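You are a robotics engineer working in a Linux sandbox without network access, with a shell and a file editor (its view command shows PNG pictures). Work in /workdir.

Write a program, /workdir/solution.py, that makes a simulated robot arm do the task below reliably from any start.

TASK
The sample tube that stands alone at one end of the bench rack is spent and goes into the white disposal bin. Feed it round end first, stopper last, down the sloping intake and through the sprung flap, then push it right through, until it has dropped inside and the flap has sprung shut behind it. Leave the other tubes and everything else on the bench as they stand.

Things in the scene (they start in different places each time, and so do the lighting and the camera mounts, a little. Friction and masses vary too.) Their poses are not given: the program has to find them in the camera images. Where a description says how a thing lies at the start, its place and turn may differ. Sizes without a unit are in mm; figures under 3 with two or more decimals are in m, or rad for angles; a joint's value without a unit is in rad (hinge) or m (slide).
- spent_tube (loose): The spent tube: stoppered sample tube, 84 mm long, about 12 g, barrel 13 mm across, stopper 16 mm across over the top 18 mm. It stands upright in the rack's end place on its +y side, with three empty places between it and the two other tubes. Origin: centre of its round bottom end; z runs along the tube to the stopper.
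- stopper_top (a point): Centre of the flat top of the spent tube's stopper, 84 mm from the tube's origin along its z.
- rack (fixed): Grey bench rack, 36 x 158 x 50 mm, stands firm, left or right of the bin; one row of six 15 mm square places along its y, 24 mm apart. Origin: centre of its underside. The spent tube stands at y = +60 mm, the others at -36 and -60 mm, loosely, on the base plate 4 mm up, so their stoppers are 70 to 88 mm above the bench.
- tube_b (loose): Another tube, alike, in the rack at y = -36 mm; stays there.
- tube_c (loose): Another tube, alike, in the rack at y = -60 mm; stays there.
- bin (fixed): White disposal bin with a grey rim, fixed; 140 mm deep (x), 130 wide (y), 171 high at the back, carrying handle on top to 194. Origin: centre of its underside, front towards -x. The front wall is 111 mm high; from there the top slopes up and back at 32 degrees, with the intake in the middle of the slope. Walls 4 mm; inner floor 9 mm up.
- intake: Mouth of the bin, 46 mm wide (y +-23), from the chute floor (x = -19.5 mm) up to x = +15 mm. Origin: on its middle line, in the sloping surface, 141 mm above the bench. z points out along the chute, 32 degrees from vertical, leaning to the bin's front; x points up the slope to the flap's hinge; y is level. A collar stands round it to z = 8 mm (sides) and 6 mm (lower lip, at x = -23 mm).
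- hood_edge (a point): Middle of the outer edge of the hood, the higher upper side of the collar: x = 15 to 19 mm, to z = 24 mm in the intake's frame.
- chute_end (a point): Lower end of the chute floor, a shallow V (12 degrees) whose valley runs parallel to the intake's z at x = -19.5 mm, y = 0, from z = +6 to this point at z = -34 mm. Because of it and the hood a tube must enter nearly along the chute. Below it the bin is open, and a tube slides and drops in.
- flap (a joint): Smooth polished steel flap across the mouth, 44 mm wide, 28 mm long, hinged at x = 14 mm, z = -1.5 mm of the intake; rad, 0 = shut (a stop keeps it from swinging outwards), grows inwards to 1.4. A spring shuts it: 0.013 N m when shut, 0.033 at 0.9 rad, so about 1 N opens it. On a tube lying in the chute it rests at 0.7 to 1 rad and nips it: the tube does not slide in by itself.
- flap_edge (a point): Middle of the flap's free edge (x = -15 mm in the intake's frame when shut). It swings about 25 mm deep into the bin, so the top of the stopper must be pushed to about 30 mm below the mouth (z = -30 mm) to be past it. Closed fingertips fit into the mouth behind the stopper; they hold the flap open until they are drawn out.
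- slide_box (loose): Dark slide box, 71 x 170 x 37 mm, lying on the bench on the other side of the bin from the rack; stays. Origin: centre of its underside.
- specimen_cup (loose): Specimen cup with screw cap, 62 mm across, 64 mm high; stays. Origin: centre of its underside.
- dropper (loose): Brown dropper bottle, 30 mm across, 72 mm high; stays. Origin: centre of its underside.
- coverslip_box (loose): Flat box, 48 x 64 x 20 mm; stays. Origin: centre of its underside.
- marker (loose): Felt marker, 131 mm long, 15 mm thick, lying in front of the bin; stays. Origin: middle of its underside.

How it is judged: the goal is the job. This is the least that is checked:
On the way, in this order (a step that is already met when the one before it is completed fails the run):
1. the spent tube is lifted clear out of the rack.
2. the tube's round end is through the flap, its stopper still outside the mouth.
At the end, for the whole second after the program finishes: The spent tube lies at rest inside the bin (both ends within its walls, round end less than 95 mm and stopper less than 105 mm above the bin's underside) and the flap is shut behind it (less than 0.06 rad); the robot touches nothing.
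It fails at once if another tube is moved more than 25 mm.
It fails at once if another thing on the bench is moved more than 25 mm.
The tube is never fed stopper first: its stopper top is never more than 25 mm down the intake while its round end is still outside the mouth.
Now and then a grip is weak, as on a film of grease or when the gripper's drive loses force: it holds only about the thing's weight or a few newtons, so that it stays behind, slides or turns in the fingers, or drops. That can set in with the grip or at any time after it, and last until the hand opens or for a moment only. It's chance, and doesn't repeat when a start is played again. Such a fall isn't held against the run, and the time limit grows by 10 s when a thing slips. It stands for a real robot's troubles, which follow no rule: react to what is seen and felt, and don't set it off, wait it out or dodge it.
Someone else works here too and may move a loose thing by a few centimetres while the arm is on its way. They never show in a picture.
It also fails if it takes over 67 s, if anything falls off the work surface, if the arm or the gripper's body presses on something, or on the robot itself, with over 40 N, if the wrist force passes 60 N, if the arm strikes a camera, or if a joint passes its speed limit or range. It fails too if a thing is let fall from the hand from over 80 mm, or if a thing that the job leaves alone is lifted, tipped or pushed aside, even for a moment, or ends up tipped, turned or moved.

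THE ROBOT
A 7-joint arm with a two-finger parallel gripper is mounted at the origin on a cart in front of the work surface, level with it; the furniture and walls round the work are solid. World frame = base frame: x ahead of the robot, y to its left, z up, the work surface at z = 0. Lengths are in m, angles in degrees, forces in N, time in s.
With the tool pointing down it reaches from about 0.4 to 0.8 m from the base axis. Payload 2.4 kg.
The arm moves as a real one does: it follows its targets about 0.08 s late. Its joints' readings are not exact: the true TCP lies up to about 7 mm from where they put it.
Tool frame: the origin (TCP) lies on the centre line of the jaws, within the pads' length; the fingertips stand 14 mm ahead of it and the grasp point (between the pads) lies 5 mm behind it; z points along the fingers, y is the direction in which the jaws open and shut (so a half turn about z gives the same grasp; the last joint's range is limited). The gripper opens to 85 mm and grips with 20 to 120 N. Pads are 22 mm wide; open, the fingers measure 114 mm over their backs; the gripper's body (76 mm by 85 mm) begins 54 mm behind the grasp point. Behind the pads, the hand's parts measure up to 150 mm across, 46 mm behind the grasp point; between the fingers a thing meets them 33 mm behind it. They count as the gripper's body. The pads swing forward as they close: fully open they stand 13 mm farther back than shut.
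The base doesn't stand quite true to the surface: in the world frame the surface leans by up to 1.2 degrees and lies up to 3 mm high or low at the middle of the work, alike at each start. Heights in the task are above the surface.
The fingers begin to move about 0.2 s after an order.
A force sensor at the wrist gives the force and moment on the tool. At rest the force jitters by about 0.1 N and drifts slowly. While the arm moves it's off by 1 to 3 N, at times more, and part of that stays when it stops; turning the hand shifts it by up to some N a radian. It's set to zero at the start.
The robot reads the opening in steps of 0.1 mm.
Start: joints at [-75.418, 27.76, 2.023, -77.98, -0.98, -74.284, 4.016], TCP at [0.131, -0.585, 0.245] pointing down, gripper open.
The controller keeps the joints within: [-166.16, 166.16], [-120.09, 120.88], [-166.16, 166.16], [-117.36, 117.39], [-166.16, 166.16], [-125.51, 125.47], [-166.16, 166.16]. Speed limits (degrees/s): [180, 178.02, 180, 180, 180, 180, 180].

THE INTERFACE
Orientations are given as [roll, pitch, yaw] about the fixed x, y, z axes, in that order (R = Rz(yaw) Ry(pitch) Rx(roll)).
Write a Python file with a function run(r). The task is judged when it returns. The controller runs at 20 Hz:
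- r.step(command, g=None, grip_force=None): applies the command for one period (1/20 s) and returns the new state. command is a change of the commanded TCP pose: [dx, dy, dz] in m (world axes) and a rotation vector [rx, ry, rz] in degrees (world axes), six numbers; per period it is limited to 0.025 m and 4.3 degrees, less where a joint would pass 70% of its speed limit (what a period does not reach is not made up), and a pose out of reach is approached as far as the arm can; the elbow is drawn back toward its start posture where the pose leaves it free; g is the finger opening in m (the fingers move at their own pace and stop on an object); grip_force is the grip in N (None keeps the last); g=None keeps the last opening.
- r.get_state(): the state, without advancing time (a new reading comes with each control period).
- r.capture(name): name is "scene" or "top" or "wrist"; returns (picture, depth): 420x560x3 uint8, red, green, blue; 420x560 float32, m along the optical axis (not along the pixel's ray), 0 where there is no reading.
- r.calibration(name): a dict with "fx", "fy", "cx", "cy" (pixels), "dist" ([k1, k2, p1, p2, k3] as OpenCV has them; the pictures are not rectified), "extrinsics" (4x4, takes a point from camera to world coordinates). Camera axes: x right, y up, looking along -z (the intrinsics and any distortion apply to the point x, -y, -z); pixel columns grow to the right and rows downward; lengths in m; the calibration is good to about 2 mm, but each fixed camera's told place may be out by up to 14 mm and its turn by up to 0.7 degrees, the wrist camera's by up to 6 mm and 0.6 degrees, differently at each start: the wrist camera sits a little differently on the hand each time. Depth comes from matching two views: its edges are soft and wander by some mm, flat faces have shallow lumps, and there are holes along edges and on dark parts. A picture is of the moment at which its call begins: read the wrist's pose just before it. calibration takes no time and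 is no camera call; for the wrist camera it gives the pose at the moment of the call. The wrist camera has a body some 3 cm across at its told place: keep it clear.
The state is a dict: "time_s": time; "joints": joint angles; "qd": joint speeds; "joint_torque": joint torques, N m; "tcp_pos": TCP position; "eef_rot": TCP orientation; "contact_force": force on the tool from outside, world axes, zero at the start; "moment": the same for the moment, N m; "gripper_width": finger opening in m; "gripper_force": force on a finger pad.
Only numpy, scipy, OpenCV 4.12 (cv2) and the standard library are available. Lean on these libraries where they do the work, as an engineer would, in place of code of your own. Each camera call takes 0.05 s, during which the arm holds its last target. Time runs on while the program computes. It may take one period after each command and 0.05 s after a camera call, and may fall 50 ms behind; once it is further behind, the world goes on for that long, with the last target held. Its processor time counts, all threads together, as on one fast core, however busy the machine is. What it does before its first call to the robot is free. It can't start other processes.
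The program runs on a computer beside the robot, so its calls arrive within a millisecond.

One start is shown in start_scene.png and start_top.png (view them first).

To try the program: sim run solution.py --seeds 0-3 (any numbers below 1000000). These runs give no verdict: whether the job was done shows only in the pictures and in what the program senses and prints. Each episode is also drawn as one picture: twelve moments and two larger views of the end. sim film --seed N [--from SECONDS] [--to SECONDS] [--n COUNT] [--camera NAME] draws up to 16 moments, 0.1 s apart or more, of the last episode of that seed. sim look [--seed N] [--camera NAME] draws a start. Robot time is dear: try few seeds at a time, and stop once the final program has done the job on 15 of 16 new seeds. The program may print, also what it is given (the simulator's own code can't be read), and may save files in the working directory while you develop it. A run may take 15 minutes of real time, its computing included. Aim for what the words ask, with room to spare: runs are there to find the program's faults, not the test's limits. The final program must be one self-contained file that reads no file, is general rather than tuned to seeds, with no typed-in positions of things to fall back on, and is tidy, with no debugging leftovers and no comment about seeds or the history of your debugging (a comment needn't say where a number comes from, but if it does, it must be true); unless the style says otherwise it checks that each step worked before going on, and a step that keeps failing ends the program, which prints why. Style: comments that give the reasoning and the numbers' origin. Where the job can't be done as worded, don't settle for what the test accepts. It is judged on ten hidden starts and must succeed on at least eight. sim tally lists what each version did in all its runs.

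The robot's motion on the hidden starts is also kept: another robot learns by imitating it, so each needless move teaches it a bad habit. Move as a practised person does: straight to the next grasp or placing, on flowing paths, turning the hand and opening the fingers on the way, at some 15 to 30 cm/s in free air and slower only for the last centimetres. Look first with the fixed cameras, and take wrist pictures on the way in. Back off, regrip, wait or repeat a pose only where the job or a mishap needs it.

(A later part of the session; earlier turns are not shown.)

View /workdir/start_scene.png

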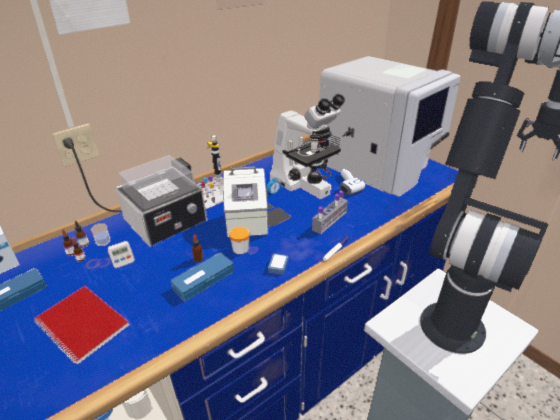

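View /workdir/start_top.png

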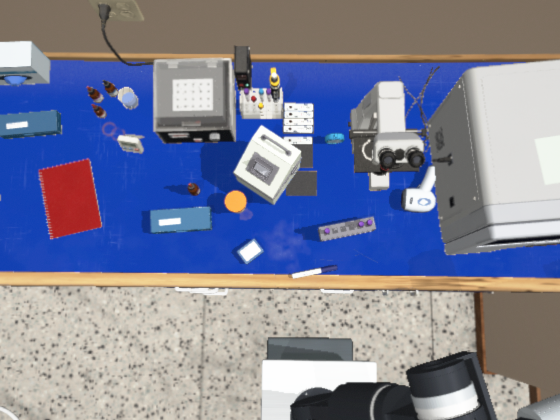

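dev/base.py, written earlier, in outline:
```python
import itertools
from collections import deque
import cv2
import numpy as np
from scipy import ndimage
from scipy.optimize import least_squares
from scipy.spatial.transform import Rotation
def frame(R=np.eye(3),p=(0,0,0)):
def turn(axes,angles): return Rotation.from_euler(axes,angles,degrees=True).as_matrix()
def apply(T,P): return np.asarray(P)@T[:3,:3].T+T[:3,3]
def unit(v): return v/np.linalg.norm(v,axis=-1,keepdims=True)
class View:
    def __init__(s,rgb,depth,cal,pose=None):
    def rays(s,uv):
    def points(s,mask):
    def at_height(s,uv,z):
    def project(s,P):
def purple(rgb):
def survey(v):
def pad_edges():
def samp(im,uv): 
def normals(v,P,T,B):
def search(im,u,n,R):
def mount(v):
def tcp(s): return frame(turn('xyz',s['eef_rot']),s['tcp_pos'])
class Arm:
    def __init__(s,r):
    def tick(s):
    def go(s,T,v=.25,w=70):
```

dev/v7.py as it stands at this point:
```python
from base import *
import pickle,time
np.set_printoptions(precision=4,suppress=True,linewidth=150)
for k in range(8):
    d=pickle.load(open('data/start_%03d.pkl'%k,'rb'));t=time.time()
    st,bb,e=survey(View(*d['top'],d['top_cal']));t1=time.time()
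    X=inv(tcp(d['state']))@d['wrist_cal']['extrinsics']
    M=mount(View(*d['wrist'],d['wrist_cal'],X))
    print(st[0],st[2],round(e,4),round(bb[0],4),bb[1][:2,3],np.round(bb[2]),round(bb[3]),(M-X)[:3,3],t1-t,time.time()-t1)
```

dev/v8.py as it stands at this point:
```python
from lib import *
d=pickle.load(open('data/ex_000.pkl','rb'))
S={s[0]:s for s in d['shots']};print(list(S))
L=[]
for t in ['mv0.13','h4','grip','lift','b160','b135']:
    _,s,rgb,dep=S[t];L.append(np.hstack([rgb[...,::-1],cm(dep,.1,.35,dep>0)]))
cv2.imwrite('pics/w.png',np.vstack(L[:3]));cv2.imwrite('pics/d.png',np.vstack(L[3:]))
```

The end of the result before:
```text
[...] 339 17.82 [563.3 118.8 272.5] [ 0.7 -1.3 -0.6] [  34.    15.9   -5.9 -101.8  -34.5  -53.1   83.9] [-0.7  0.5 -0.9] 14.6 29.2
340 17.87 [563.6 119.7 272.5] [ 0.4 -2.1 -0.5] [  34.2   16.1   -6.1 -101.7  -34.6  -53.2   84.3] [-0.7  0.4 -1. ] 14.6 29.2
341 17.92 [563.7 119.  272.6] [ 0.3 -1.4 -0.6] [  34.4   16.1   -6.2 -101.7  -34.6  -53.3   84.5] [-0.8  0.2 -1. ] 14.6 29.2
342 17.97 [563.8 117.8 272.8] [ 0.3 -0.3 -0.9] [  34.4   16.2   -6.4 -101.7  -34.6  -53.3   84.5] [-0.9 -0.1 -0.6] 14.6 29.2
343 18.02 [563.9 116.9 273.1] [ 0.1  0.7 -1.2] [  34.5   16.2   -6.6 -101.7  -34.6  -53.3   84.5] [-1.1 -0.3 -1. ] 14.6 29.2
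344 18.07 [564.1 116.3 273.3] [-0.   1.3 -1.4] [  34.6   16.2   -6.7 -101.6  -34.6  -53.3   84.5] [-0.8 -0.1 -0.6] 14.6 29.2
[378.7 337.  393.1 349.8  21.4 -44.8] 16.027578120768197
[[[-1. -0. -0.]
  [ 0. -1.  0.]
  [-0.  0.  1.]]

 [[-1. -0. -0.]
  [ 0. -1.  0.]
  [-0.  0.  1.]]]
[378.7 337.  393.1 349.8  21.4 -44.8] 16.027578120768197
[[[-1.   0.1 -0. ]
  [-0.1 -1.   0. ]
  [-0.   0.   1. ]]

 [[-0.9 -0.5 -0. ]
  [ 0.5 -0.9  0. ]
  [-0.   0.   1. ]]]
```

```bash
cd /workdir; cat > dev/v11.py <<'E'
from base import *
import pickle
np.set_printoptions(precision=1,suppress=True,linewidth=190)
lg=sum([pickle.load(open('data/ex_%03d.pkl'%k,'rb'))['log'] for k in (0,1)],[])[::3]
J=np.radians([s['joints'] for s,T in lg]);TT=np.array([tcp(s) for s,T in lg])
def fk(q,p,sg):
    T=np.tile(np.eye(4),(len(q),1,1))
    for k,(ax,o) in enumerate(zip('zyzyzyz',[(0,0,0),(p[6],p[7],p[0]),(0,0,0),(p[4],p[8],p[1]),(p[5],0,0),(p[9],p[10],p[2]),(p[11],0,0)])):
        A=np.tile(frame(p=o),(len(q),1,1));A[:,:3,:3]=Rotation.from_euler(ax,q[:,k]*sg[k]).as_matrix();T=T@A
    return T@frame(p=(0,0,p[3]))
res=[]
for a,b,c in itertools.product((1,-1),repeat=3):
    sg=[1,1,a,-1,b,-1,c]
    s=least_squares(lambda p:np.r_[(fk(J,p,sg)[:,:3,3]-TT[:,:3,3]).ravel(),p[4:]*1e-3],[.3,.4,.4,.3]+[0]*8)
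    D=(inv(fk(J,s.x,sg))@TT)[:,:3,:3]
    print(sg,s.x*1e3,np.std(s.fun)*1e3,D.std(0).max(),Rotation.from_matrix(D[0]).as_rotvec(degrees=True))
E
python3 dev/v11.py
cat > dev/ex2.py <<'E'
import sys,os,pickle
sys.path.insert(0,'/workdir/dev')
from base import *
def run(r):
    a=Arm(r)
    top=View(*r.capture('top'),r.calibration('top'))
    cal=r.calibration('wrist');X=inv(tcp(r.get_state()))@cal['extrinsics']
    M=frame(p=(-.0016,0,0))@mount(View(*r.capture('wrist'),cal,X))
    st,bb,_=survey(top);B=bb[1];I=B@INTAKE_IN_BIN
    def shot():
        s=r.get_state();rgb,dep=r.capture('wrist');return View(rgb,dep,cal,tcp(s)@M)
    def down(yaw): return turn('xyz',(180,0,yaw))
    a.g=0;a.f=30
    def pol(rr,b,z): return (rr*np.cos(np.radians(b)),rr*np.sin(np.radians(b)),z)
    a.go(frame(down(-35),pol(.42,-52,.25)));a.go(frame(down(-10),pol(.41,-30,.25)))
    p=np.r_[B[0,3]-.17,B[1,3],0];p[0]=.47
    a.go(frame(down(0),p+[0,0,.2]));a.go(frame(down(0),p+[0,0,.1]));a.wait(14)
    for h in (.1,.04):
        a.go(frame(down(0),p+[0,0,h]),.1);a.wait(14)
        v=shot();P=v.points(v.depth>0);P=P[(np.linalg.norm(P[:,:2]-p[:2],axis=1)<.04)&(P[:,2]<.012)];z=np.median(P[:,2]);print('bench',z,len(P),P[:,2].std())
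    a.go(frame(down(0),p+[0,0,z+.020]),.05);a.wait(10);f0=a.state['contact_force']
    for i in range(60):
        a.lead[2,3]-=.0003;a.tick();f=a.state['contact_force']-f0
        if i%3==0 or f[2]>.7: print('%.1f %.1f'%((a.cmd[2,3]-z)*1e3,(a.state['tcp_pos'][2]-z)*1e3),f.round(1))
        if f[2]>8:break
    a.go(frame(down(0),p+[0,0,.05]),.1);a.wait(8)
E
sim run dev/ex2.py --seeds 1-2
```

```text
[1, 1, 1, -1, 1, -1, 1] [267.6 439.9 406.6 300.3   0.   -0.    0.   76.4 -64.4   0.  -46.3  -0. ] 0.003991855078357552 2.429690150380803e-15 [ -0.   0. 180.]
[1, 1, 1, -1, 1, -1, -1] [267.6 439.9 406.6 300.3   0.   -0.    0.   76.4 -64.4   0.  -46.3  -0. ] 0.003991855078357552 0.7722868557776088 [   0.   -0. -172.]
[1, 1, 1, -1, -1, -1, 1] [ 244.8  438.2  423.2  292.5  -63.2  388.    23.8   61.8 -243.5 -396.4  147.8  -20.4] 5.167332335655146 0.24989735435614294 [ -0.2  -2.9 179.4]
[1, 1, 1, -1, -1, -1, -1] [ 244.8  438.2  423.2  292.5  -63.2  388.    23.8   61.8 -243.5 -396.4  147.8  -20.4] 5.167332335655146 0.7041185797787542 [  -0.     2.8 -172.5]
[1, 1, -1, -1, 1, -1, 1] [-312.2  437.7  450.  -263.6 -132.8  -67.7  806.5 -122.7  389.6   62.4 -305.2  728.6] 21.653340259186027 0.3237612467002651 [  0.1   2.9 176.4]
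[1, 1, -1, -1, 1, -1, -1] [-312.2  437.7  450.  -263.6 -132.8  -67.7  806.5 -122.7  389.6   62.4 -305.2  728.6] 21.653340259186027 0.7575073252994053 [   0.1   -2.9 -175.6]
[1, 1, -1, -1, -1, -1, 1] [-255.8  442.   461.5 -188.5 -190.4  378.3  765.  -118.9 -304.  -389.   390.7  646.6] 21.27150562592669 0.41581850317521213 [  0.    0.  175.8]
[1, 1, -1, -1, -1, -1, -1] [-255.8  442.   461.5 -188.5 -190.4  378.3  765.  -118.9 -304.  -389.   390.7  646.6] 21.27150562592669 0.721935917926371 [   0.    -0.  -176.1]
seed 1: ran (10.95 s)
  peaks (forces smoothed over 0.04 s; joint_speed as a share of its limit): {'wrist_N': 11.89, 'joint_speed': 0.19}
  printed:
    bench -0.0011684642321965893 12572 0.001834754156206069
    bench -0.0012256380096823255 17588 0.0014206344979103057
    20.0 20.2 [ 0.1 -0.   0.1]
    19.7 20.1 [-0.1  0.2  0. ]
    18.9 19.6 [0.  0.1 0.2]
    18.0 18.7 [0.1 0.  0.1]
    17.1 17.9 [-0.1  0.2  0.2]
    16.2 17.0 [ 0.1  0.2 -0.1]
    15.3 16.1 [-0.1  0.3 -0.1]
    14.4 15.2 [0.1 0.1 0. ]
    14.1 15.0 [-1.2  0.3  5.8]
    13.8 14.9 [-3.5 -0.2 10. ]
seed 2: stopped at 6.45 s: the program stopped with an error, or used up its computing time (6.45 s)
  peaks (forces smoothed over 0.04 s; joint_speed as a share of its limit): {'wrist_N': 1.25, 'joint_speed': 0.19}
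  printed:
    numpy/_core/fromnumeric.py:3860: RuntimeWarning: Mean of empty slice.
      return _methods._mean(a, axis=axis, dtype=dtype,
    numpy/_core/_methods.py:144: RuntimeWarning: invalid value encountered in scalar divide
      ret = ret.dtype.type(ret / rcount)
    numpy/_core/_methods.py:222: RuntimeWarning: Degrees of freedom <= 0 for slice
      ret = _var(a, axis=axis, dtype=dtype, out=out, ddof=ddof,
    numpy/_core/_methods.py:180: RuntimeWarning: invalid value encountered in divide
      arrmean = um.true_divide(arrmean, div, out=arrmean,
    numpy/_core/_methods.py:214: RuntimeWarning: invalid value encountered in scalar divide
      ret = ret.dtype.type(ret / rcount)
    numpy/linalg/_linalg.py:2431: RuntimeWarning: invalid value encountered in det
      r = _umath_linalg.det(a, signature=signature)
    Traceback (most recent call last):
      File "/workdir/dev/ex2.py", line 21, in run
        a.go(frame(down(0),p+[0,0,z+.020]),.05);a.wait(10);f0=a.state['contact_force']
        ~~~~^^^^^^^^^^^^^^^^^^^^^^^^^^^^^^^^^^^
      File "/workdir/dev/base.py", line 106, in go
        s.lead=frame(Rotation.from_rotvec(dr*k,degrees=True).as_matrix()@s.lead[:3,:3],s.lead[:3,3]+dp*k);s.tick()
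                                                                                                          ~~~~~~^^
      File "/workdir/dev/base.py", line 99, in tick
        s.trail.append(s.lead.copy());T=np.tensordot(s.w,np.array(s.trail),1);T[:3,:3]=Rotation.from_matrix(T[:3,:3]).as_matrix()
                                                                                       ~~~~~~~~~~~~~~~~~~~~^^^^^^^^^^
      File "scipy/spatial/transform/_rotation.pyx", line 1159, in scipy.spatial.transform._rotation.Rotation.from_matrix
    numpy.linalg.LinAlgError: SVD did not converge
    bench -0.00024665671532767 3839 0.0018029478405341118
    bench nan 0 nan
seed 1 drawn, picture: /workdir/pics/film_12_1.png
seed 2 drawn, picture: /workdir/pics/film_12_2.png
2 run
```

```bash
cd /workdir; cat > solution.py <<'E'
"""Take the spent tube from the rack and post it through the flap of the disposal bin.

The top camera gives the rough places of rack and bin; wrist pictures on the way in give the
exact ones. The hand takes the tube by its stopper from above, feeds it down the chute until the
flap nips it, lets go, shuts its fingers and pushes the stopper past the flap. Holding the
stopper the fingers are 45 mm across and the mouth is 46, hence the two strokes.

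Lengths are in m and angles in degrees. Sizes are the task's unless a comment says otherwise.
"""
import itertools
from collections import Counter, namedtuple

import cv2
import numpy as np
from numpy.linalg import inv, norm
from scipy.interpolate import BSpline
from scipy.optimize import least_squares
from scipy.spatial.transform import Rotation

cv2.setNumThreads(1)        # all threads are charged as one core

MM = 1e-3
PERIOD = 0.05
UP = np.array([0.0, 0.0, 1.0])

# Tube, measured from the centre of its 18 mm stopper.
TO_TOP, TO_END = 9 * MM, 75 * MM
STOPPER_R, BARREL_R = 8 * MM, 6.5 * MM
STANDING_Z = 79 * MM        # height of the stopper's centre in the rack
RACK_TOP = 50 * MM

# Hand.
TIP = 14 * MM               # fingertips ahead of the TCP
PAD = 11 * MM               # half the width of a pad
OPENING = 36 * MM           # 10 mm of play on each side of the stopper
LOOSE = 26 * MM             # enough to free the stopper, and quick to shut again
EMPTY = 9 * MM              # narrower than any part of the tube
GRIP_FORCE = 35

# Intake frame. The 22 mm wide fingertips must pass between the chute floor (x = -17 mm under
# their corners) and the wide open flap (x = +9 mm), so the hand works on the line x = -5 mm.
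# The stopper is held 4 mm off the pads' middle, which carries it 2 mm above the floor.
HAND_X = -5 * MM
TUBE_X = -9 * MM
HOLD = np.array([TUBE_X - HAND_X, 0, TIP - TO_TOP])     # stopper centre in the tool frame
FED_Z = -52 * MM            # round end at release: stopper outside, centre of mass on the floor
NIPPED_Z = -32 * MM         # from here on the flap's edge (z = -25 mm) rests on the barrel
PUSHED_Z = -30 * MM         # fingertips at the end of the push
COLLAR_Z, HOOD_Z = 8 * MM, 24 * MM

CRUISE = 0.27               # m/s
ACCELERATION = 0.6          # m/s^2
TURN_RATE = 60              # degrees/s; the controller allows 86
BUMP = 12                   # N: well over the sensor's 3 N error, well under the 40 N limit
SETTLING = 2.5              # s allowed for the fallen tube to come to rest, unseen, in the bin
TRIES = 4                   # how often one step may be begun

Tube = namedtuple("Tube", "centre axis")    # stopper centre, unit vector towards the round end


class GiveUp(Exception):
    """The job cannot be finished."""


class Dropped(Exception):
    """The fingers have closed on nothing."""


class Bumped(Exception):
    """The hand has met something firm."""


# ---------------------------------------------------------------------------------- geometry

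def frame(rotation=np.eye(3), origin=(0, 0, 0)):
    pose = np.eye(4)
    pose[:3, :3], pose[:3, 3] = rotation, origin
    return pose


def turn(axes, angles):
    return Rotation.from_euler(axes, angles, degrees=True).as_matrix()


def apply(pose, points):
    return np.asarray(points) @ pose[:3, :3].T + pose[:3, 3]


def unit(v):
    return v / norm(v, axis=-1, keepdims=True)


def bearing(v):
    return np.degrees(np.arctan2(v[1], v[0]))


def wrap(angle):
    return (angle + 180) % 360 - 180


def grid(*axes):
    return np.stack(np.meshgrid(*axes, indexing="ij"), -1).reshape(-1, len(axes))


FLIP = turn("x", 180)       # hand pointing along -z, with its camera on the +x side


def pointing_down(yaw):
    return turn("z", yaw) @ FLIP


def placing(rotation, in_tool, in_world):
    """The hand pose with this rotation that brings a point of the tool frame to a place."""
    return frame(rotation, in_world - rotation @ in_tool)


def swing(tube):
    """Angle of a held tube from the fingers' direction; it can only turn about the jaws' axis."""
    return np.degrees(np.arctan2(tube.axis[0], tube.axis[2]))


def round_end(tube):
    return tube.centre + TO_END * tube.axis


def reachable(pose):
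    """Whether the arm, elbow up, can take this pose with some 10 degrees to spare per joint.

    The link lengths were fitted to logged joint angles; the links' side offsets are left out.
    """
    shoulder, upper, fore, hand = 0.268, 0.440, 0.407, 0.300
    reach = pose[:3, 3] - hand * pose[:3, 2] - shoulder * UP
    if not 0.47 < norm(reach) < 0.80:
        return False
    bend = np.arccos((fore ** 2 + reach @ reach - upper ** 2) / (2 * fore * norm(reach)))
    slope = np.degrees(np.arccos(reach[2] / norm(reach)) + bend)
    forearm = turn("ZY", (bearing(reach), slope))
    wrist = Rotation.from_matrix(forearm.T @ pose[:3, :3] @ turn("z", 180))
    j5, j6, j7 = wrist.as_euler("ZYZ", degrees=True)
    twist = wrap(bearing(pose[:3, 3]) - bearing(pose[:3, 0]))
    return abs(j5) < 120 and 20 < j6 < 112 and abs(j7) < 150 and abs(twist) < 160


# -------------------------------------------------------------------------------- perception

class View:
    """One picture with its depth and the pose of its camera."""

    def __init__(self, rgb, depth, calibration, pose):
        self.rgb, self.depth, self.pose, self.eye = rgb, depth, pose, pose[:3, 3]
        self.focal = np.array([calibration["fx"], calibration["fy"]])
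        self.middle = np.array([calibration["cx"], calibration["cy"]])
        self.distortion = np.asarray(calibration["dist"], float)

    def rays(self, pixels):
        """Rays through the pixels, scaled to unit depth."""
        flat = (np.reshape(pixels, (-1, 1, 2)) - self.middle) / self.focal
        x, y = cv2.undistortPoints(flat, np.eye(3), self.distortion)[:, 0].T
        return np.c_[x, -y, -np.ones_like(x)] @ self.pose[:3, :3].T

    def depth_of(self, points):
        return (self.eye - points) @ self.pose[:3, 2]

    def project(self, points):
        # These lenses have radial distortion only.
        local = (points - self.eye) @ self.pose[:3, :3]
        flat = local[..., :2] * [1, -1] / np.maximum(-local[..., 2:], MM)
        r2 = (flat ** 2).sum(-1, keepdims=True)
        k1, k2, _, _, k3 = self.distortion
        return self.middle + self.focal * flat * (1 + r2 * (k1 + r2 * (k2 + r2 * k3)))

    def cloud(self, stride):
        v, u = np.array(np.nonzero(self.depth[::stride, ::stride])) * stride
        return self.eye + self.rays(np.c_[u, v]) * self.depth[v, u, None]

    def surface(self, points):
        """What the camera sees in the direction of each point (NaN where there is no depth)."""
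        depth = sample(self.depth, self.project(points), cv2.INTER_NEAREST)
        scale = np.where(depth > 0, depth, np.nan) / self.depth_of(points)
        return self.eye + (points - self.eye) * scale[..., None]

    def purple(self):
        """About 0.3 on a stopper, lit or shaded; near 0 or below on bench, blood and labels."""
        red, green, blue = cv2.split(self.rgb.astype(np.float32))
        return (np.minimum(red, 0.8 * blue) - green) / (np.maximum(red, blue) + 10)


def sample(image, pixels, interpolation=cv2.INTER_LINEAR):
    where = np.float32(pixels).reshape(len(pixels), -1, 2)
    return cv2.remap(image, where, None, interpolation).reshape(pixels.shape[:-1])


class Edges:
    """Points along known straight edges of a thing, to be laid onto a picture of it."""

    def __init__(self, lines):
        """Each line: its two ends in mm, a direction towards its brighter side, a point count."""
        self.points = np.vstack([np.linspace(a, b, n) for a, b, _, n in lines]) * MM
        self.along = np.vstack([[unit(np.subtract(b, a))] * n for a, b, _, n in lines])
        self.bright = np.vstack([[side] * n for _, _, side, n in lines])

    def drawn(self, view, pose):
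        """Pixels of the points, and picture normals that point to the brighter side."""
        pixels, ahead, aside = (view.project(apply(pose, self.points + 0.1 * MM * step))
                                for step in (0, self.along, self.bright))
        normals = unit((ahead - pixels)[:, ::-1] * [-1, 1])
        return pixels, normals * np.sign((normals * (aside - pixels)).sum(1, keepdims=True))

    def best_shift(self, view, grey, pose, shifts):
        """The shifted pose with most contrast; capped, so that no one strong edge decides."""
        _, normals = self.drawn(view, pose)
        pixels = view.project(apply(pose, self.points + shifts[:, None]))
        log = cv2.GaussianBlur(np.log(grey + 8), (0, 0), 1.5)
        contrast = sample(log, pixels + 2 * normals) - sample(log, pixels - 2 * normals)
        return pose @ frame(origin=shifts[np.clip(contrast, -0.4, 0.4).mean(1).argmax()])

    def matched(self, view, grey, pose, reach):
        """Find the edges within `reach` pixels. Returns a function: pose -> misses in pixels."""
        pixels, normals = self.drawn(view, pose)
        steps = np.arange(-reach - 1, reach + 1.01, 0.25)
        across = sample(cv2.GaussianBlur(grey, (0, 0), 0.8),
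                        pixels[:, None] + normals[:, None] * steps[:, None])
        rise = across[:, 6:] - across[:, :-6]
        found = pixels + normals * steps[3:-3][rise.argmax(1), None]
        seen = rise.max(1) > 3

        def misses(pose):
            gap = ((view.project(apply(pose, self.points)) - found) * normals).sum(1)
            return np.where(seen, gap, reach)
        return misses


# The open pads in the tool frame: both borders of the bright side, the far side and the tip of
# the dark face. Fitted to wrist pictures, then placed in x by spinning the hand over a stopper
# and in z by touching the bench.
PAD_EDGES = Edges([line for s in (-1, 1) for line in (
    ((9.4, s * 45.25, -3), (9.4, s * 45.6, -33), (0, s, 0), 10),
    ((9.4, s * 50.55, -12), (9.4, s * 50.75, -33), (0, -s, 0), 8),
    ((-10.9, s * 42.7, -4), (-10.9, s * 42.9, -23), (-1, 0, 0), 6),
    ((6.4, s * 42.7, -0.1), (-9.6, s * 42.7, -0.1), (0, 0, 1), 6),
    ((9.4, s * 43.2, -0.1), (9.4, s * 44.2, -0.1), (0, 0, 1), 3))])

# The grey plate round the mouth (measured in wrist pictures against flap edge and hood) and
# the sides of the slope, in the intake frame. The tube hides the middle of the lower border.
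INTAKE_EDGES = Edges([line for s in (-1, 1) for line in (
    ((-28, s * 41.4, 1.5), (26, s * 41.4, 1.5), (0, s, 0), 10),
    ((28.7, s * 2, 0), (28.7, s * 24, 0), (1, 0, 0), 8),
    ((-31.3, s * 14, 1.5), (-31.3, s * 38, 1.5), (-1, 0, 0), 7),
    ((-40, s * 65, 0), (45, s * 65, 0), (0, -s, 0), 6))])

SLOPE_POINTS = np.array([(x, y, 0) for x, y in grid(np.arange(-46, 47, 6.5), np.arange(-56, 57, 7))
                         if abs(x) > 36 or abs(y) > 46]) * MM       # the bare white slope

# The slope rises 30 mm from the front wall to the intake.
INTAKE_IN_BIN = frame(turn("y", -32), (-0.070 + 0.030 / np.tan(np.radians(32)), 0, 0.141))


def wrist_mount(view):
    """True pose of the wrist camera on the hand, from a view of the open pads in the tool frame.

    The told place is up to 6 mm out, twice the play of the fingers in the mouth. A shift that
    makes the pads fit also cancels the small error of turn for things close to the pads.
    """
    grey = np.float32(view.rgb.max(2))
    pads = PAD_EDGES.best_shift(view, grey, frame(), grid(*[np.arange(-9, 9.1, 1.5)] * 3) * MM)
    for reach in (4, 2):
        misses = PAD_EDGES.matched(view, grey, pads, reach)
        fit = least_squares(lambda t: misses(frame(origin=t * MM)), pads[:3, 3] / MM,
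                            loss="cauchy", f_scale=0.7, ftol=1e-4)
        pads = frame(origin=fit.x * MM)
    if np.mean(abs(fit.fun) < 1.5) < 0.6:
        raise GiveUp("the wrist camera does not show the finger pads")
    return inv(pads) @ view.pose


def bench_cloud(view):
    """The top camera's points over the bench, as heights above it."""
    points = view.cloud(2)
    points = points[(points[:, 0] > 0.33) & (points[:, 0] < 1.0) & (abs(points[:, 1]) < 0.7)]
    basis = np.c_[points[:, :2], np.ones(len(points))]
    height = points[:, 2]
    for tolerance in (0.03, 0.012, 0.007):
        flat = abs(height) < tolerance
        plane = np.linalg.lstsq(basis[flat], points[flat, 2], rcond=None)[0]
        height = points[:, 2] - basis @ plane
    return np.c_[points[:, :2], height]


def purple_spots(view, height):
    """Stopper-sized purple spots in a fixed camera's picture, placed at a given height."""
    purple = cv2.GaussianBlur(view.purple(), (0, 0), 1)
    v, u = np.nonzero((purple > 0.09) & (purple == cv2.dilate(purple, np.ones((5, 5)))))
    if not len(u):
        return np.empty((0, 3))
    rays = view.rays(np.c_[u, v])
    spots = view.eye + rays * (height - view.eye[2]) / rays[:, 2:]
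    return spots[(spots[:, 0] > 0.33) & (norm(spots[:, :2], axis=1) < 0.82)]


def find_rack_stoppers(view):
    """The spent tube's stopper, then the two that stand in line with it 96 and 120 mm away."""
    spots = purple_spots(view, STANDING_Z + TO_TOP) - TO_TOP * UP
    best, least = None, 15 * MM
    for lone, last in itertools.permutations(spots, 2):
        gaps = norm(spots - (0.2 * lone + 0.8 * last), axis=1)
        miss = abs(norm(lone - last) - 0.120) + gaps.min()
        if miss < least:
            best, least = np.array([lone, spots[gaps.argmin()], last]), miss
    return best


def find_intake(cloud):
    """Rough intake frame: the raised patch with the bin's outline and sloping top."""
    raised = cloud[(cloud[:, 2] > 0.10) & (cloud[:, 2] < 0.20)]
    cells = tuple(np.int32((raised[:, :2] - raised[:, :2].min(0)) / 0.008).T)
    occupied = np.zeros(np.max(cells, axis=1) + 1, np.uint8)
    occupied[cells] = 1
    count, labels = cv2.connectedComponents(
        cv2.morphologyEx(occupied, cv2.MORPH_OPEN, np.ones((3, 3))), connectivity=4)
    best, least = None, 25 * MM
    for label in range(1, count):
        patch = raised[labels[cells] == label]
        centre, size, angle = cv2.minAreaRect(np.float32(patch[:, :2]))
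        for yaw in angle + 90 * np.arange(4):
            pose = frame(turn("z", yaw), (*centre, 0))
            x, _, z = apply(inv(pose), patch).T
            top = np.minimum(0.111 + (x + 0.070) * np.tan(np.radians(32)), 0.171)
            miss = np.median(abs(top - z)) + 0.3 * (abs(max(size) - 0.14) + abs(min(size) - 0.13))
            if miss < least:
                best, least = pose @ INTAKE_IN_BIN, miss
    return best


def sight_intake(view, guess):
    """Intake frame from a wrist picture, or None: depth fixes the slope, edges the place on it."""
    points = view.surface(apply(guess, SLOPE_POINTS))
    points = points[abs(apply(inv(guess), points)[:, 2]) < 25 * MM]
    on_slope = np.ones(len(points), bool)
    for tolerance in (8 * MM, 4 * MM, 2 * MM):
        if on_slope.sum() < 30:
            return None
        middle = points[on_slope].mean(0)
        normal = np.linalg.svd(points[on_slope] - middle, full_matrices=False)[2][2]
        on_slope = abs((points - middle) @ normal) < tolerance
    points, normal = points[on_slope], normal * np.sign(normal[2])
    pose = frame(turn("z", bearing(-normal)) @ INTAKE_IN_BIN[:3, :3],
                 guess[:3, 3] + normal * ((middle - guess[:3, 3]) @ normal))

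    grey = np.float32(view.rgb[..., 0])     # in red the blue bench is darkest
    span = np.arange(-30, 30.1, 2)          # the top camera's worst error
    pose = INTAKE_EDGES.best_shift(view, grey, pose, grid(span, span, [0]) * MM)
    for reach in (4, 2):
        misses = INTAKE_EDGES.matched(view, grey, pose, reach)

        def moved(q):
            return pose @ frame(Rotation.from_rotvec(q[3:], degrees=True).as_matrix(), q[:3] * MM)

        def errors(q):
            return np.r_[misses(moved(q)), apply(inv(moved(q)), points)[:, 2] / MM]
        pose = moved(least_squares(errors, np.zeros(6), loss="soft_l1", f_scale=0.5, max_nfev=5).x)
    return pose if np.mean(abs(misses(pose)) < 1.2) > 0.6 else None


def sight_stopper(view, near, within):
    """Centre of the stopper nearest to a place, from a wrist picture, or None."""
    behind = view.depth > view.depth_of(near) + within + 0.03
    mask = np.uint8((view.purple() > 0.1) & ~behind)
    count, labels, stats, middles = cv2.connectedComponentsWithStats(
        cv2.morphologyEx(mask, cv2.MORPH_OPEN, np.ones((3, 3))))
    best = None
    for label in range(1, count):
        depths = view.depth[(labels == label) & (view.depth > 0)]
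        if len(depths) < 30:
            continue
        depth, ray = np.median(depths), view.rays(middles[label])[0]
        area = stats[label, cv2.CC_STAT_AREA] * (depth / view.focal[0] / MM) ** 2
        # A stopper shows 200 to 350 mm^2, and its centre lies about 7 mm behind its face.
        centre = view.eye + ray * depth + unit(ray) * 7 * MM
        if 90 < area < 520 and norm(centre - near) < within:
            best, within = centre, norm(centre - near)
    return best


def sight_axis(view, centre, directions):
    """The direction from the stopper in which the depth picture shows the barrel, or None."""
    aside = np.array([-0.65, 0, 0.65]) * BARREL_R
    line = centre + directions[:, None] * np.linspace(18 * MM, 66 * MM, 9)[:, None]
    across = np.cross(directions[:, None], unit(line - view.eye))
    sine = np.maximum(norm(across, axis=-1, keepdims=True), 0.05)
    points = line[:, :, None] + (across / sine)[:, :, None] * aside[:, None]
    bulge = np.sqrt(BARREL_R ** 2 - aside ** 2) / sine
    miss = norm(points - view.eye, axis=-1) - bulge - norm(view.surface(points) - view.eye, axis=-1)
    score = np.nan_to_num(np.exp(-(miss * sine / (2.5 * MM)) ** 2)) * (sine > 0.2)
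    score = score.mean((1, 2))
    if score.max() < 0.3:
        return None
    close = directions @ directions[score.argmax()] > 0.97
    return unit(np.maximum(score - 0.7 * score.max(), 0) * close @ directions)


def fan(headings, elevations):
    a, e = np.radians(grid(headings, elevations)).T
    return np.c_[np.cos(a) * np.cos(e), np.sin(a) * np.cos(e), np.sin(e)]


ANY_WAY = fan(np.arange(0, 360, 4), np.arange(-85, 46, 5))
BETWEEN_PADS = fan([0], np.arange(-10, 181, 1))


def flap_is_shut(view, intake):
    """Shut, the flap lies 1.5 mm under the slope; a tube holds it 15 mm down or stands on it."""
    face = grid(np.arange(-11, -2, 2), np.arange(-16, 17, 2), [-1.5]) * MM
    z = apply(inv(intake), view.surface(apply(intake, face)))[:, 2]
    z = z[np.isfinite(z)]
    return len(z) > 10 and np.mean(abs(z + 1 * MM) < 3 * MM) > 0.75


class Relief:
    """Height map of the bench, for finding room for the hand after a mishap."""

    CELL = 6 * MM
    CORNER = np.array([0.1, -0.8])

    # Half sizes in x and y and the span in z of fingers, linkage, body and wrist (tool frame).
    BOXES = ((11, 30, -24, 12), (20, 56, -59, -30), (38, 45, -170, -59), (55, 60, -350, -170))
    HAND = np.vstack([grid(np.linspace(-x, x, 2 + x // 8), np.linspace(-y, y, 2 + y // 6),
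                           np.linspace(back, front, 6)) for x, y, back, front in BOXES]
                     + [grid([64, 84, 104], [-8, 15, 38], [-150, -110])]) * MM     # the camera

    def __init__(self, cloud):
        self.height = np.full((170, 270), -1.0)
        # The top camera's depth has lumps of up to 12 mm on the bare bench.
        self.add(np.c_[cloud[:, :2], np.where(abs(cloud[:, 2]) < 12 * MM, 0, cloud[:, 2])])

    def cells(self, points):
        index = np.int32((points[:, :2] - self.CORNER) / self.CELL)
        return tuple(np.clip(index, 0, np.array(self.height.shape) - 1).T)

    def add(self, cloud):
        """New points replace what was known, except tall things, which a view may only graze."""
        cells = self.cells(cloud)
        self.height[cells] = np.where(self.height[cells] > 0.2, self.height[cells], -1.0)
        np.maximum.at(self.height, cells, cloud[:, 2])
        self.padded = cv2.dilate(self.height, np.ones((3, 3)))

    def under(self, points):
        return self.padded[self.cells(points)]

    def has_room(self, pose):
        points = apply(pose, self.HAND)
        ground = self.under(points)
        return reachable(pose) and np.all((ground < 7 * MM) | (points[:, 2] > ground + 3 * MM))


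# ------------------------------------------------------------------------------------ motion

class Path:
    """A smooth move from rest to rest that cuts the corners at its via points.

    The hand turns between the fractions `turning` of the way. `first` and `last` list
    (distance, speed) limits counted from the start and from the end.
    """

    STEPS = np.linspace(0, 1, 300)

    def __init__(self, start, vias, goal, turning=(0, 1), first=(), last=()):
        corners = np.array([start[:3, 3], *vias, goal[:3, 3]])
        degree = min(2, len(corners) - 1)
        knots = np.r_[[0] * degree, np.linspace(0, 1, len(corners) - degree + 1), [1] * degree]
        points = BSpline(knots, corners, degree)(self.STEPS)
        lengths = norm(np.diff(points, axis=0), axis=1) + 1e-7
        gone = np.r_[0, np.cumsum(lengths)]
        self.left = gone[-1] - gone

        share = np.interp(gone / gone[-1], turning, (0, 1))
        ease = share ** 2 * (3 - 2 * share)
        begin, end = self.angles(start), self.angles(goal)
        self.track = np.c_[points, begin + ease[:, None] * (end - begin)]

        limit = np.minimum(CRUISE, TURN_RATE / (norm(end - begin) * np.gradient(ease, gone) + 1e-6))
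        for zones, distance in ((first, gone), (last, self.left)):
            for reach, speed in zones:
                limit[distance <= reach] = np.minimum(limit[distance <= reach], speed)
        limit[[0, -1]] = 0
        # v^2 may change by at most 2 a ds, ahead of each limit and after it.
        ramp = 2 * ACCELERATION * gone
        speed = np.sqrt(np.maximum(np.minimum(
            np.minimum.accumulate(limit ** 2 - ramp) + ramp,
            np.minimum.accumulate((limit ** 2 + ramp)[::-1])[::-1] - ramp), 1e-12))
        self.times = np.r_[0, np.cumsum(2 * lengths / (speed[1:] + speed[:-1]))]

    @staticmethod
    def angles(pose):
        """Yaw, pitch and roll, the yaw unwound so that the last joint never crosses its stop."""
        angles = Rotation.from_matrix(pose[:3, :3] @ FLIP).as_euler("ZYX", degrees=True)
        outward = bearing(pose[:3, 3])
        return np.r_[outward + wrap(angles[0] - outward), angles[1:]]

    def at(self, time):
        return np.array([np.interp(time, self.times, column) for column in self.track.T])


class Arm:
    """Follows paths, which may be corrected under way, and takes pictures without stopping."""

    BLEND = 0.35        # s over which a correction is worked in

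    def __init__(self, robot):
        self.robot = robot
        self.state = robot.get_state()
        self.target = self.pose         # where the hand is meant to be
        self.sent = self.pose           # where the controller's target is reckoned to be
        self.opening, self.holding = None, False
        self.lens = robot.calibration("wrist")
        self.mount = inv(self.pose) @ self.lens["extrinsics"]
        self.begin(lambda start: Path(start, [], start))

    @property
    def pose(self):
        return frame(turn("xyz", self.state["eef_rot"]), self.state["tcp_pos"])

    @property
    def left(self):
        return np.interp(self.clock, self.path.times, self.path.left)

    def begin(self, plan):
        """Start a move. `plan` makes the path from a start pose and is asked again by `amend`."""
        self.plan, self.start = plan, self.target
        self.path, self.clock, self.owed = plan(self.start), 0.0, 0.0
        self.offset, self.blended = np.zeros(6), 0.0
        self.rest_force = self.state["contact_force"]

    def amend(self):
        """Change over to the path as planned with the latest sightings, without a jump."""
        here, progress = self.point(), np.interp(self.clock, self.path.times, Path.STEPS)
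        self.path = self.plan(self.start)
        self.clock = np.interp(progress, Path.STEPS, self.path.times)
        self.offset, self.blended = here - self.path.at(self.clock), 0.0

    def point(self):
        share = min(self.blended / self.BLEND, 1)
        return self.path.at(self.clock) + self.offset * (1 - share ** 2 * (3 - 2 * share))

    def tick(self, periods=1.0, guarded=True):
        advance, self.owed = (periods + self.owed) * PERIOD, 0.0
        self.clock += advance
        self.blended += advance
        point = self.point()
        self.send(frame(turn("ZYX", point[3:]) @ FLIP, point[:3]))
        if guarded and norm(self.state["contact_force"] - self.rest_force) > BUMP:
            self.recoil()
            raise Bumped
        if self.holding and self.state["gripper_width"] < EMPTY:
            self.holding = False
            self.brake()
            raise Dropped

    def send(self, target):
        shift = target[:3, 3] - self.sent[:3, 3]
        spin = Rotation.from_matrix(target[:3, :3] @ self.sent[:3, :3].T).as_rotvec(degrees=True)
        slow = norm(target[:3, 3] - self.target[:3, 3]) < 4 * MM and norm(spin) < 0.5
        expected = 1.3 * self.target[:3, 3] - 0.3 * target[:3, 3]       # 1.3 periods late, as logged
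        self.state = self.robot.step(np.r_[shift, spin], self.opening, GRIP_FORCE)
        self.target, self.sent = target, target.copy()
        # Steps that the controller cut short are not made up; an error beyond the usual 1.5 mm
        # or 1 degree in slow motion is taken for that and worked off.
        if slow:
            error = self.state["tcp_pos"] - expected
            twist = Rotation.from_matrix(self.pose[:3, :3] @ target[:3, :3].T)
            if norm(error) > 1.5 * MM:
                self.sent[:3, 3] += 0.15 * (error - 1.5 * MM * unit(error))
            if twist.magnitude() > np.radians(1):
                self.sent[:3, :3] = (twist ** 0.15).as_matrix() @ target[:3, :3]

    def recoil(self):
        """Give way 2 mm to a contact; at a measured 15 N/mm that takes the load off."""
        push = unit(self.state["contact_force"] - self.rest_force)
        self.send(frame(self.pose[:3, :3], self.state["tcp_pos"] + 2 * MM * push))
        self.begin(lambda start: Path(start, [], start))
        for _ in range(3):
            self.tick(guarded=False)
        self.rest_force = self.state["contact_force"]

    def brake(self):
        for periods in (0.85, 0.7, 0.55, 0.4, 0.25, 0.1):
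            self.tick(periods)
        self.begin(lambda start: Path(start, [], start))

    def until(self, left):
        while self.left > left:
            self.tick()

    def finish(self):
        while self.clock < self.path.times[-1] or (self.offset.any() and self.blended < self.BLEND):
            self.tick()

    def wait(self, seconds):
        for _ in range(round(seconds / PERIOD)):
            self.tick()

    def move(self, vias, goal, **profile):
        self.begin(lambda start: Path(start, vias, goal, **profile))
        self.finish()

    def look(self):
        """Wrist picture. The period it costs is made up half before it and half after."""
        self.tick(1.5)
        self.owed = 0.5
        self.state = self.robot.get_state()
        return View(*self.robot.capture("wrist"), self.lens, self.pose @ self.mount)

    def look_from(self, camera):
        calibration = self.robot.calibration(camera)
        return View(*self.robot.capture(camera), calibration, np.array(calibration["extrinsics"]))

    def grip(self):
        """Shut the fingers. Raises Dropped if there was nothing between them."""
        self.opening = 0.0
        self.wait(0.25)
        for _ in range(20):
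            width = self.state["gripper_width"]
            self.tick()
            if self.state["gripper_width"] < 20 * MM and width - self.state["gripper_width"] < MM:
                break
        self.holding = True

    def release(self, opening):
        """Open the fingers; they begin to move 0.2 s after the order."""
        self.holding, self.opening = False, opening
        self.wait(0.25)


# ----------------------------------------------------------------------------------- the job

class Job:
    """Each step checks its own result and returns the step to take next, or None when done."""

    def __init__(self, robot):
        self.arm = arm = Arm(robot)
        for _ in range(3):
            top = arm.look_from("top")
            self.cloud = bench_cloud(top)
            self.stoppers, self.intake = find_rack_stoppers(top), find_intake(self.cloud)
            if self.stoppers is not None and self.intake is not None:
                break
        else:
            raise GiveUp("the top camera does not show the rack's three tubes and the bin")
        arm.mount = wrist_mount(View(*robot.capture("wrist"), arm.lens, arm.mount))
        self.survey_error = np.zeros(3)
        self.tube = Tube(self.stoppers[0], -UP)     # in the world, as last seen
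        self.place = self.stoppers[0]               # its stopper when it stands in the rack
        self.held = None                            # in the tool frame, while it is held
        self.yaw = bearing(self.intake[:3, 0])      # hand turn for a grasp from above
        self.relief = None

    def run(self):
        step, begun = self.fetch, Counter()
        while step:
            begun[step] += 1
            if begun[step] > (2 * TRIES if step == self.search else TRIES):
                raise GiveUp(f"the step '{step.__name__}' keeps failing")
            try:
                step = step()
            except Dropped:
                print("The tube has slipped out of the fingers.")
                step = self.search
            except Bumped:
                print(f"The hand met something in the step '{step.__name__}'.")
                pose = self.arm.target
                self.arm.move([], pose @ frame(origin=(0, 0, -0.04)))
                step = self.feed if self.arm.holding else self.search

    def on_chute(self, x, z):
        return apply(self.intake, (x, 0, z))

    def pushing(self, tip_z):
        return self.intake @ frame(FLIP, (HAND_X, 0, tip_z + TIP))

    # The plain run: fetch, feed, push.

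    def fetch(self):
        """Swing in from the start, inside the nearest tall thing on the bench, to the tube."""
        start, goal = self.arm.target[:3, 3], self.tube.centre
        bearings = bearing(self.cloud.T)
        tall = self.cloud[(self.cloud[:, 2] > 0.15) & (self.cloud[:, 0] > 0.38)
                          & (bearings > bearing(start)) & (bearings < bearing(goal) - 5)]
        vias = []
        if len(tall):
            corner = tall[np.argsort(norm(tall[:, :2], axis=1))[min(10, len(tall) - 1)]]
            # The camera juts out 0.10 m; 0.405 m is as near to its base as the arm can swing.
            radius = max(0.405, norm(corner[:2]) - 0.16)
            vias = [turn("z", bearing(corner) + side) @ (radius, 0, start[2]) for side in (-16, 6)]
        step = self.take_standing(vias, looks=(0.20, 0.115, 0.06))
        self.place = self.tube.centre
        self.survey_error = (self.place - self.stoppers[0]) * [1, 1, 0]
        return step

    def take_standing(self, vias=(), looks=(0.06,)):
        """Come down on the stopper. The grasp is already turned as the bin needs it."""
        arm = self.arm

        def plan(start):
            grasp = placing(pointing_down(self.yaw), HOLD, self.tube.centre)
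            top = max(start[2, 3] - grasp[2, 3], 0.04)
            above = [grasp[:3, 3] + min(height, top) * UP for height in (0.12, 0.02)]
            return Path(start, [*vias, *above], grasp, turning=(0, 0.75), last=[(0.025, 0.09)])

        arm.opening = OPENING
        arm.begin(plan)
        seen = None
        for left in looks:
            arm.until(left)
            # The next tube is 96 mm away, so a stopper within 55 mm is the spent one.
            seen = sight_stopper(arm.look(), self.tube.centre, 55 * MM)
            if seen is not None:
                self.tube = Tube(seen, -UP)
                arm.amend()
        if seen is None:
            arm.brake()
            return self.search
        arm.until(6 * MM)       # the fingers start late enough to be ordered now
        arm.grip()
        self.held = Tube(HOLD, UP)
        return self.feed

    def still_held(self, view):
        """Update the tube's pose in the hand. False if it has slid or turned: a weak grip."""
        hand = self.arm.pose
        centre = sight_stopper(view, apply(hand, self.held.centre), 45 * MM)
        if centre is None:
            return False
        axis = sight_axis(view, centre, BETWEEN_PADS @ hand[:3, :3].T)
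        now = Tube(apply(inv(hand), centre) * [1, 0, 1],
                   self.held.axis if axis is None else axis @ hand[:3, :3])
        slid = norm(now.centre - self.held.centre)
        turned = abs(swing(now) - swing(self.held))
        if slid > 2.5 * MM or turned > 4:       # less is within the error of the measurement
            self.held = now
        return slid < 6 * MM and turned < 10

    def feeding(self):
        """Hand pose that lays the held tube in the chute, as deep as collar and hood allow."""
        rotation = FLIP @ turn("y", -swing(self.held))
        pose = placing(rotation, self.held.centre, np.array([TUBE_X, 0, FED_Z + TO_END]))
        outline = np.vstack([grid([-PAD, PAD], [0], np.linspace(TIP, -0.024, 12)),
                             grid([-0.02, 0.02], [0], np.linspace(-0.024, -0.06, 8))])
        x, _, z = apply(pose, outline).T
        rim = np.where((x > 12 * MM) & (x < 22 * MM), HOOD_Z, COLLAR_Z)
        pose[2, 3] += max(0, np.max(rim + 3 * MM - z))
        return self.intake @ pose

    def feed(self):
        """Lift, carry and slide the tube through the flap in one move, then let go."""
        arm = self.arm
        end = apply(arm.target, round_end(self.held))
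        # From the bench, rise until the round end clears the rack's tubes and the bin's front.
        rise = 0.145 - end[2]

        def plan(start):
            goal = self.feeding()
            lift = [start[:3, 3] + share * rise * UP for share in (0.2, 1)] if rise > 0.03 else []
            line = [goal[:3, 3] + out * self.intake[:3, 2] for out in (0.115, 0.070)]
            return Path(start, lift + line, goal, turning=(0.13, 0.76),
                        first=[(0.04, 0.15)], last=[(0.065, 0.09)])

        arm.begin(plan)
        arm.until(arm.left - 0.06)
        firm = self.still_held(arm.look())
        sighted = False
        for left in (0.24, 0.165, 0.11):        # the round end reaches the flap at 0.05
            if firm:
                arm.amend()
                arm.until(left)
                view = arm.look()
                firm = self.still_held(view)
                arm.tick()
                intake = sight_intake(view, self.intake)
                sighted = intake is not None
                self.intake = intake if sighted else self.intake
        if not (firm and sighted):
            arm.brake()
            return self.feed if firm else self.put_back
        arm.amend()

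        arm.until(12 * MM)
        self.still_held(arm.look())
        arm.finish()
        if apply(inv(self.intake) @ arm.target, round_end(self.held))[2] > NIPPED_Z:
            return self.put_back
        self.tube = Tube(apply(arm.target, self.held.centre), -self.intake[:3, 2])
        arm.release(LOOSE)
        return self.push

    def push(self):
        """Draw the fingers off the stopper, shut them behind it and push it past the flap."""
        arm = self.arm
        top = apply(inv(self.intake), self.tube.centre)[2] + TO_TOP
        ready = self.pushing(max(top, COLLAR_Z) + 6 * MM)
        vias = []
        if arm.target[:3, 2] @ ready[:3, 2] < 0.97:     # a slanted hand needs room to turn
            vias = [apply(arm.target, (0, 0, -0.04)), apply(ready, (0, 0, -0.03))]
        arm.begin(lambda start: Path(start, vias, ready, turning=(0.2, 0.9) if vias else (0, 1)))
        arm.until(12 * MM)
        if sight_stopper(arm.look(), self.tube.centre, 40 * MM) is None:
            arm.finish()
            if not flap_is_shut(arm.look(), self.intake):
                print("The stopper is out of sight; pushing after it.")
            elif self.loose_tubes():
                return self.search
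        arm.opening = 0.0
        arm.finish()
        for _ in range(20):
            if arm.state["gripper_width"] > 12 * MM:
                arm.tick()
        try:
            arm.move([], self.pushing(PUSHED_Z), last=[(0.07, 0.09), (0.008, 0.03)])
            arm.wait(0.1)
        except Bumped:
            print("The push ended early, on a contact.")
        fallen = arm.state["time_s"]

        arm.move([], self.pushing(0.07), first=[(0.035, 0.12)])
        view = arm.look()
        stopper = sight_stopper(view, self.on_chute(TUBE_X, 0), 50 * MM)
        if stopper is not None or not flap_is_shut(view, self.intake):
            print("The flap has not shut behind the tube.")
            self.tube = Tube(self.on_chute(TUBE_X, 0) if stopper is None else stopper,
                             self.tube.axis)
            return self.push
        arm.wait(max(0, fallen + SETTLING - arm.state["time_s"]))
        print("The tube is in the bin and the flap is shut.")
        return None


def run(r):
    try:
        Job(r).run()
    except GiveUp as reason:
        print(f"Stopped: {reason}.")
E
cat > dev/t1.py <<'E'
import sys;sys.path.insert(0,'/workdir')
from solution import *
import pickle,time
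np.set_printoptions(precision=1,suppress=True,linewidth=190)
tcp=lambda s:frame(turn('xyz',s['eef_rot']),s['tcp_pos'])
for k in range(8):
    d=pickle.load(open('data/start_%03d.pkl'%k,'rb'));t=time.time()
    v=View(*d['top'],d['top_cal'],d['top_cal']['extrinsics']);c=bench_cloud(v);st=find_rack_stoppers(v);I=find_intake(c);t1=time.time()
    X=inv(tcp(d['state']))@d['wrist_cal']['extrinsics']
    M=wrist_mount(View(*d['wrist'],d['wrist_cal'],X))
    print(st[0]*1e3,I[:3,3]*1e3,bearing(I[:3,0]).round(1),(M-X)[:3,3]*1e3,'%.3f %.3f'%(t1-t,time.time()-t1))
for f in (0,1):
    d=pickle.load(open('data/ex_%03d.pkl'%f,'rb'));M=frame(origin=(-.0016,0,-.0011))@d['M']
    for tag,s,rgb,dep in d['shots']:
        H=tcp(s);v=View(rgb,dep,d['cal'],H@M);t=time.time()
        if tag in('lift','mv','b160','b135','grip'):
            c=sight_stopper(v,apply(H,HOLD),.045);a=sight_axis(v,c,BETWEEN_PADS@H[:3,:3].T);t1=time.time()
            print(tag,apply(inv(H),c)*1e3,a is not None and swing(Tube(c,a@H[:3,:3])).round(1),'%.3f'%(t1-t),end=' ')
            I=sight_intake(v,d['B']@INTAKE_IN_BIN)
            print(I is not None and (I[:3,3]*1e3,Rotation.from_matrix(I[:3,:3]).as_euler('ZYX',degrees=True)),'%.3f'%(time.time()-t1),I is not None and flap_is_shut(v,I),reachable(H))
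        else: print(tag,sight_stopper(v,d['st'][0],.055)*1e3,'%.3f'%(time.time()-t),reachable(H))
    im=cv2.resize(rgb,None,fx=4,fy=4,interpolation=cv2.INTER_CUBIC)
    K=np.array([(x,y,z) for y in np.linspace(-22,22,7) for x,z in((-15,-1),(19,24),(15,24),(19,1.5))]+[(x,y,8) for x in (-15,-5,5) for y in(-23,23)]+[(-19.5,0,6),(-23,0,6)])*MM
    for P,col in((INTAKE_EDGES.points,(255,0,0)),(K,(0,255,0))):
        for u in v.project(apply(I,P)): cv2.circle(im,tuple(np.int32((u+.5)*4)),2,col,-1)
    u=np.int32(v.project(I[:3,3])*4);cv2.imwrite('pics/o%d.png'%f,im[u[1]-300:u[1]+300,u[0]-420:u[0]+420,::-1])
cv2.imwrite('pics/d.png',np.hstack([cv2.imread('pics/o%d.png'%f) for f in (0,1)]))
E
python3 dev/t1.py
```

View /workdir/pics/d.png

```text
[ 467.8 -142.8   79. ] [634.4  61.4 141. ] -37.7 [ 3.8 -2.5  1.9] 0.105 0.161
[462.2 -76.8  79. ] [553.4 152.9 141. ] -17.7 [ 0.1 -0.6  2.3] 0.053 0.114
[ 480.8 -132.6   79. ] [615.3 159.5 141. ] -6.1 [3.  3.7 1. ] 0.055 0.118
[ 467.1 -121.    79. ] [586.6  96.6 141. ] -33.7 [ 5.1 -1.  -1.3] 0.050 0.119
[460.2 -26.1  79. ] [598.2 207.6 141. ] -37.2 [-0.2 -0.6 -5.3] 0.059 0.117
[507.5 379.8  79. ] [594.3  54.2 141. ] -27.0 [ 0.6 -2.3  4.3] 0.068 0.127
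[478.2 -75.1  79. ] [624.5 199.4 141. ] -27.1 [0.8 1.3 1.3] 0.074 0.136
[524.4 401.5  79. ] [644.4 133.6 141. ] -29.6 [-3.6 -1.7 -2.5] 0.048 0.122
mv0.13 [ 465.8 -136.3   81.3] 0.022 True
mv0.08 [ 465.6 -136.7   80.9] 0.012 True
h8 [ 465.8 -137.4   80.8] 0.011 True
h4 [ 465.9 -138.    80.8] 0.011 True
y60 [ 465.4 -138.2   81. ] 0.009 True
y120 [ 465.4 -138.9   80.6] 0.007 True
y-50 [ 466.4 -138.    80.3] 0.014 True
y0 [ 466.  -138.    80.6] 0.011 True
pre [ 466.  -138.6   80.6] 0.008 True
grip [-2.9 -0.4  4.3] -0.7 0.012 False 0.001 False True
lift [-2.9 -0.4  4.4] -0.1 0.015 False 0.001 False True
mv [-2.9 -0.4  4.4] -0.4 0.016 (array([625.2,  65.5, 141.8]), array([-36. , -31.4,  -0.2])) 0.098 True True
b160 [-2.8 -0.4  4.3] -0.6 0.019 (array([625.4,  65.2, 141.4]), array([-36.1, -31.8,  -0.3])) 0.090 True True
b135 [-2.9 -0.4  4.3] -0.7 0.013 (array([625.5,  64.9, 141.4]), array([-36.1, -31.9,  -0.1])) 0.101 True True
mv0.13 [473.2 -72.4  81.5] 0.008 True
mv0.08 [473.2 -72.6  81.4] 0.008 True
h8 [473.9 -72.9  81.4] 0.009 True
h4 [474.2 -73.   81.2] 0.007 True
y60 [474.4 -72.8  81.3] 0.006 True
y120 [474.1 -72.5  81.3] 0.007 True
y-50 [474.  -72.8  80.8] 0.008 True
y0 [474.2 -72.9  81. ] 0.008 True
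pre [474.3 -73.1  80.5] 0.008 True
grip [-2.8 -0.5  4.5] -0.9 0.012 False 0.001 False True
lift [-3.  -0.5  4.5] -1.2 0.010 False 0.001 False True
mv [-3.  -0.6  4.6] -0.8 0.011 (array([621. , 207. , 140.7]), array([-29.7, -31.5,  -0.8])) 0.061 True True
b160 [-3.  -0.6  4.6] -1.0 0.010 (array([620.9, 206.9, 141. ]), array([-29.6, -31.3,  -1.1])) 0.082 True True
b135 [-3.  -0.5  4.6] -0.8 0.016 (array([621.3, 206.7, 140.9]), array([-29.7, -31.5,  -0.9])) 0.057 True True
```

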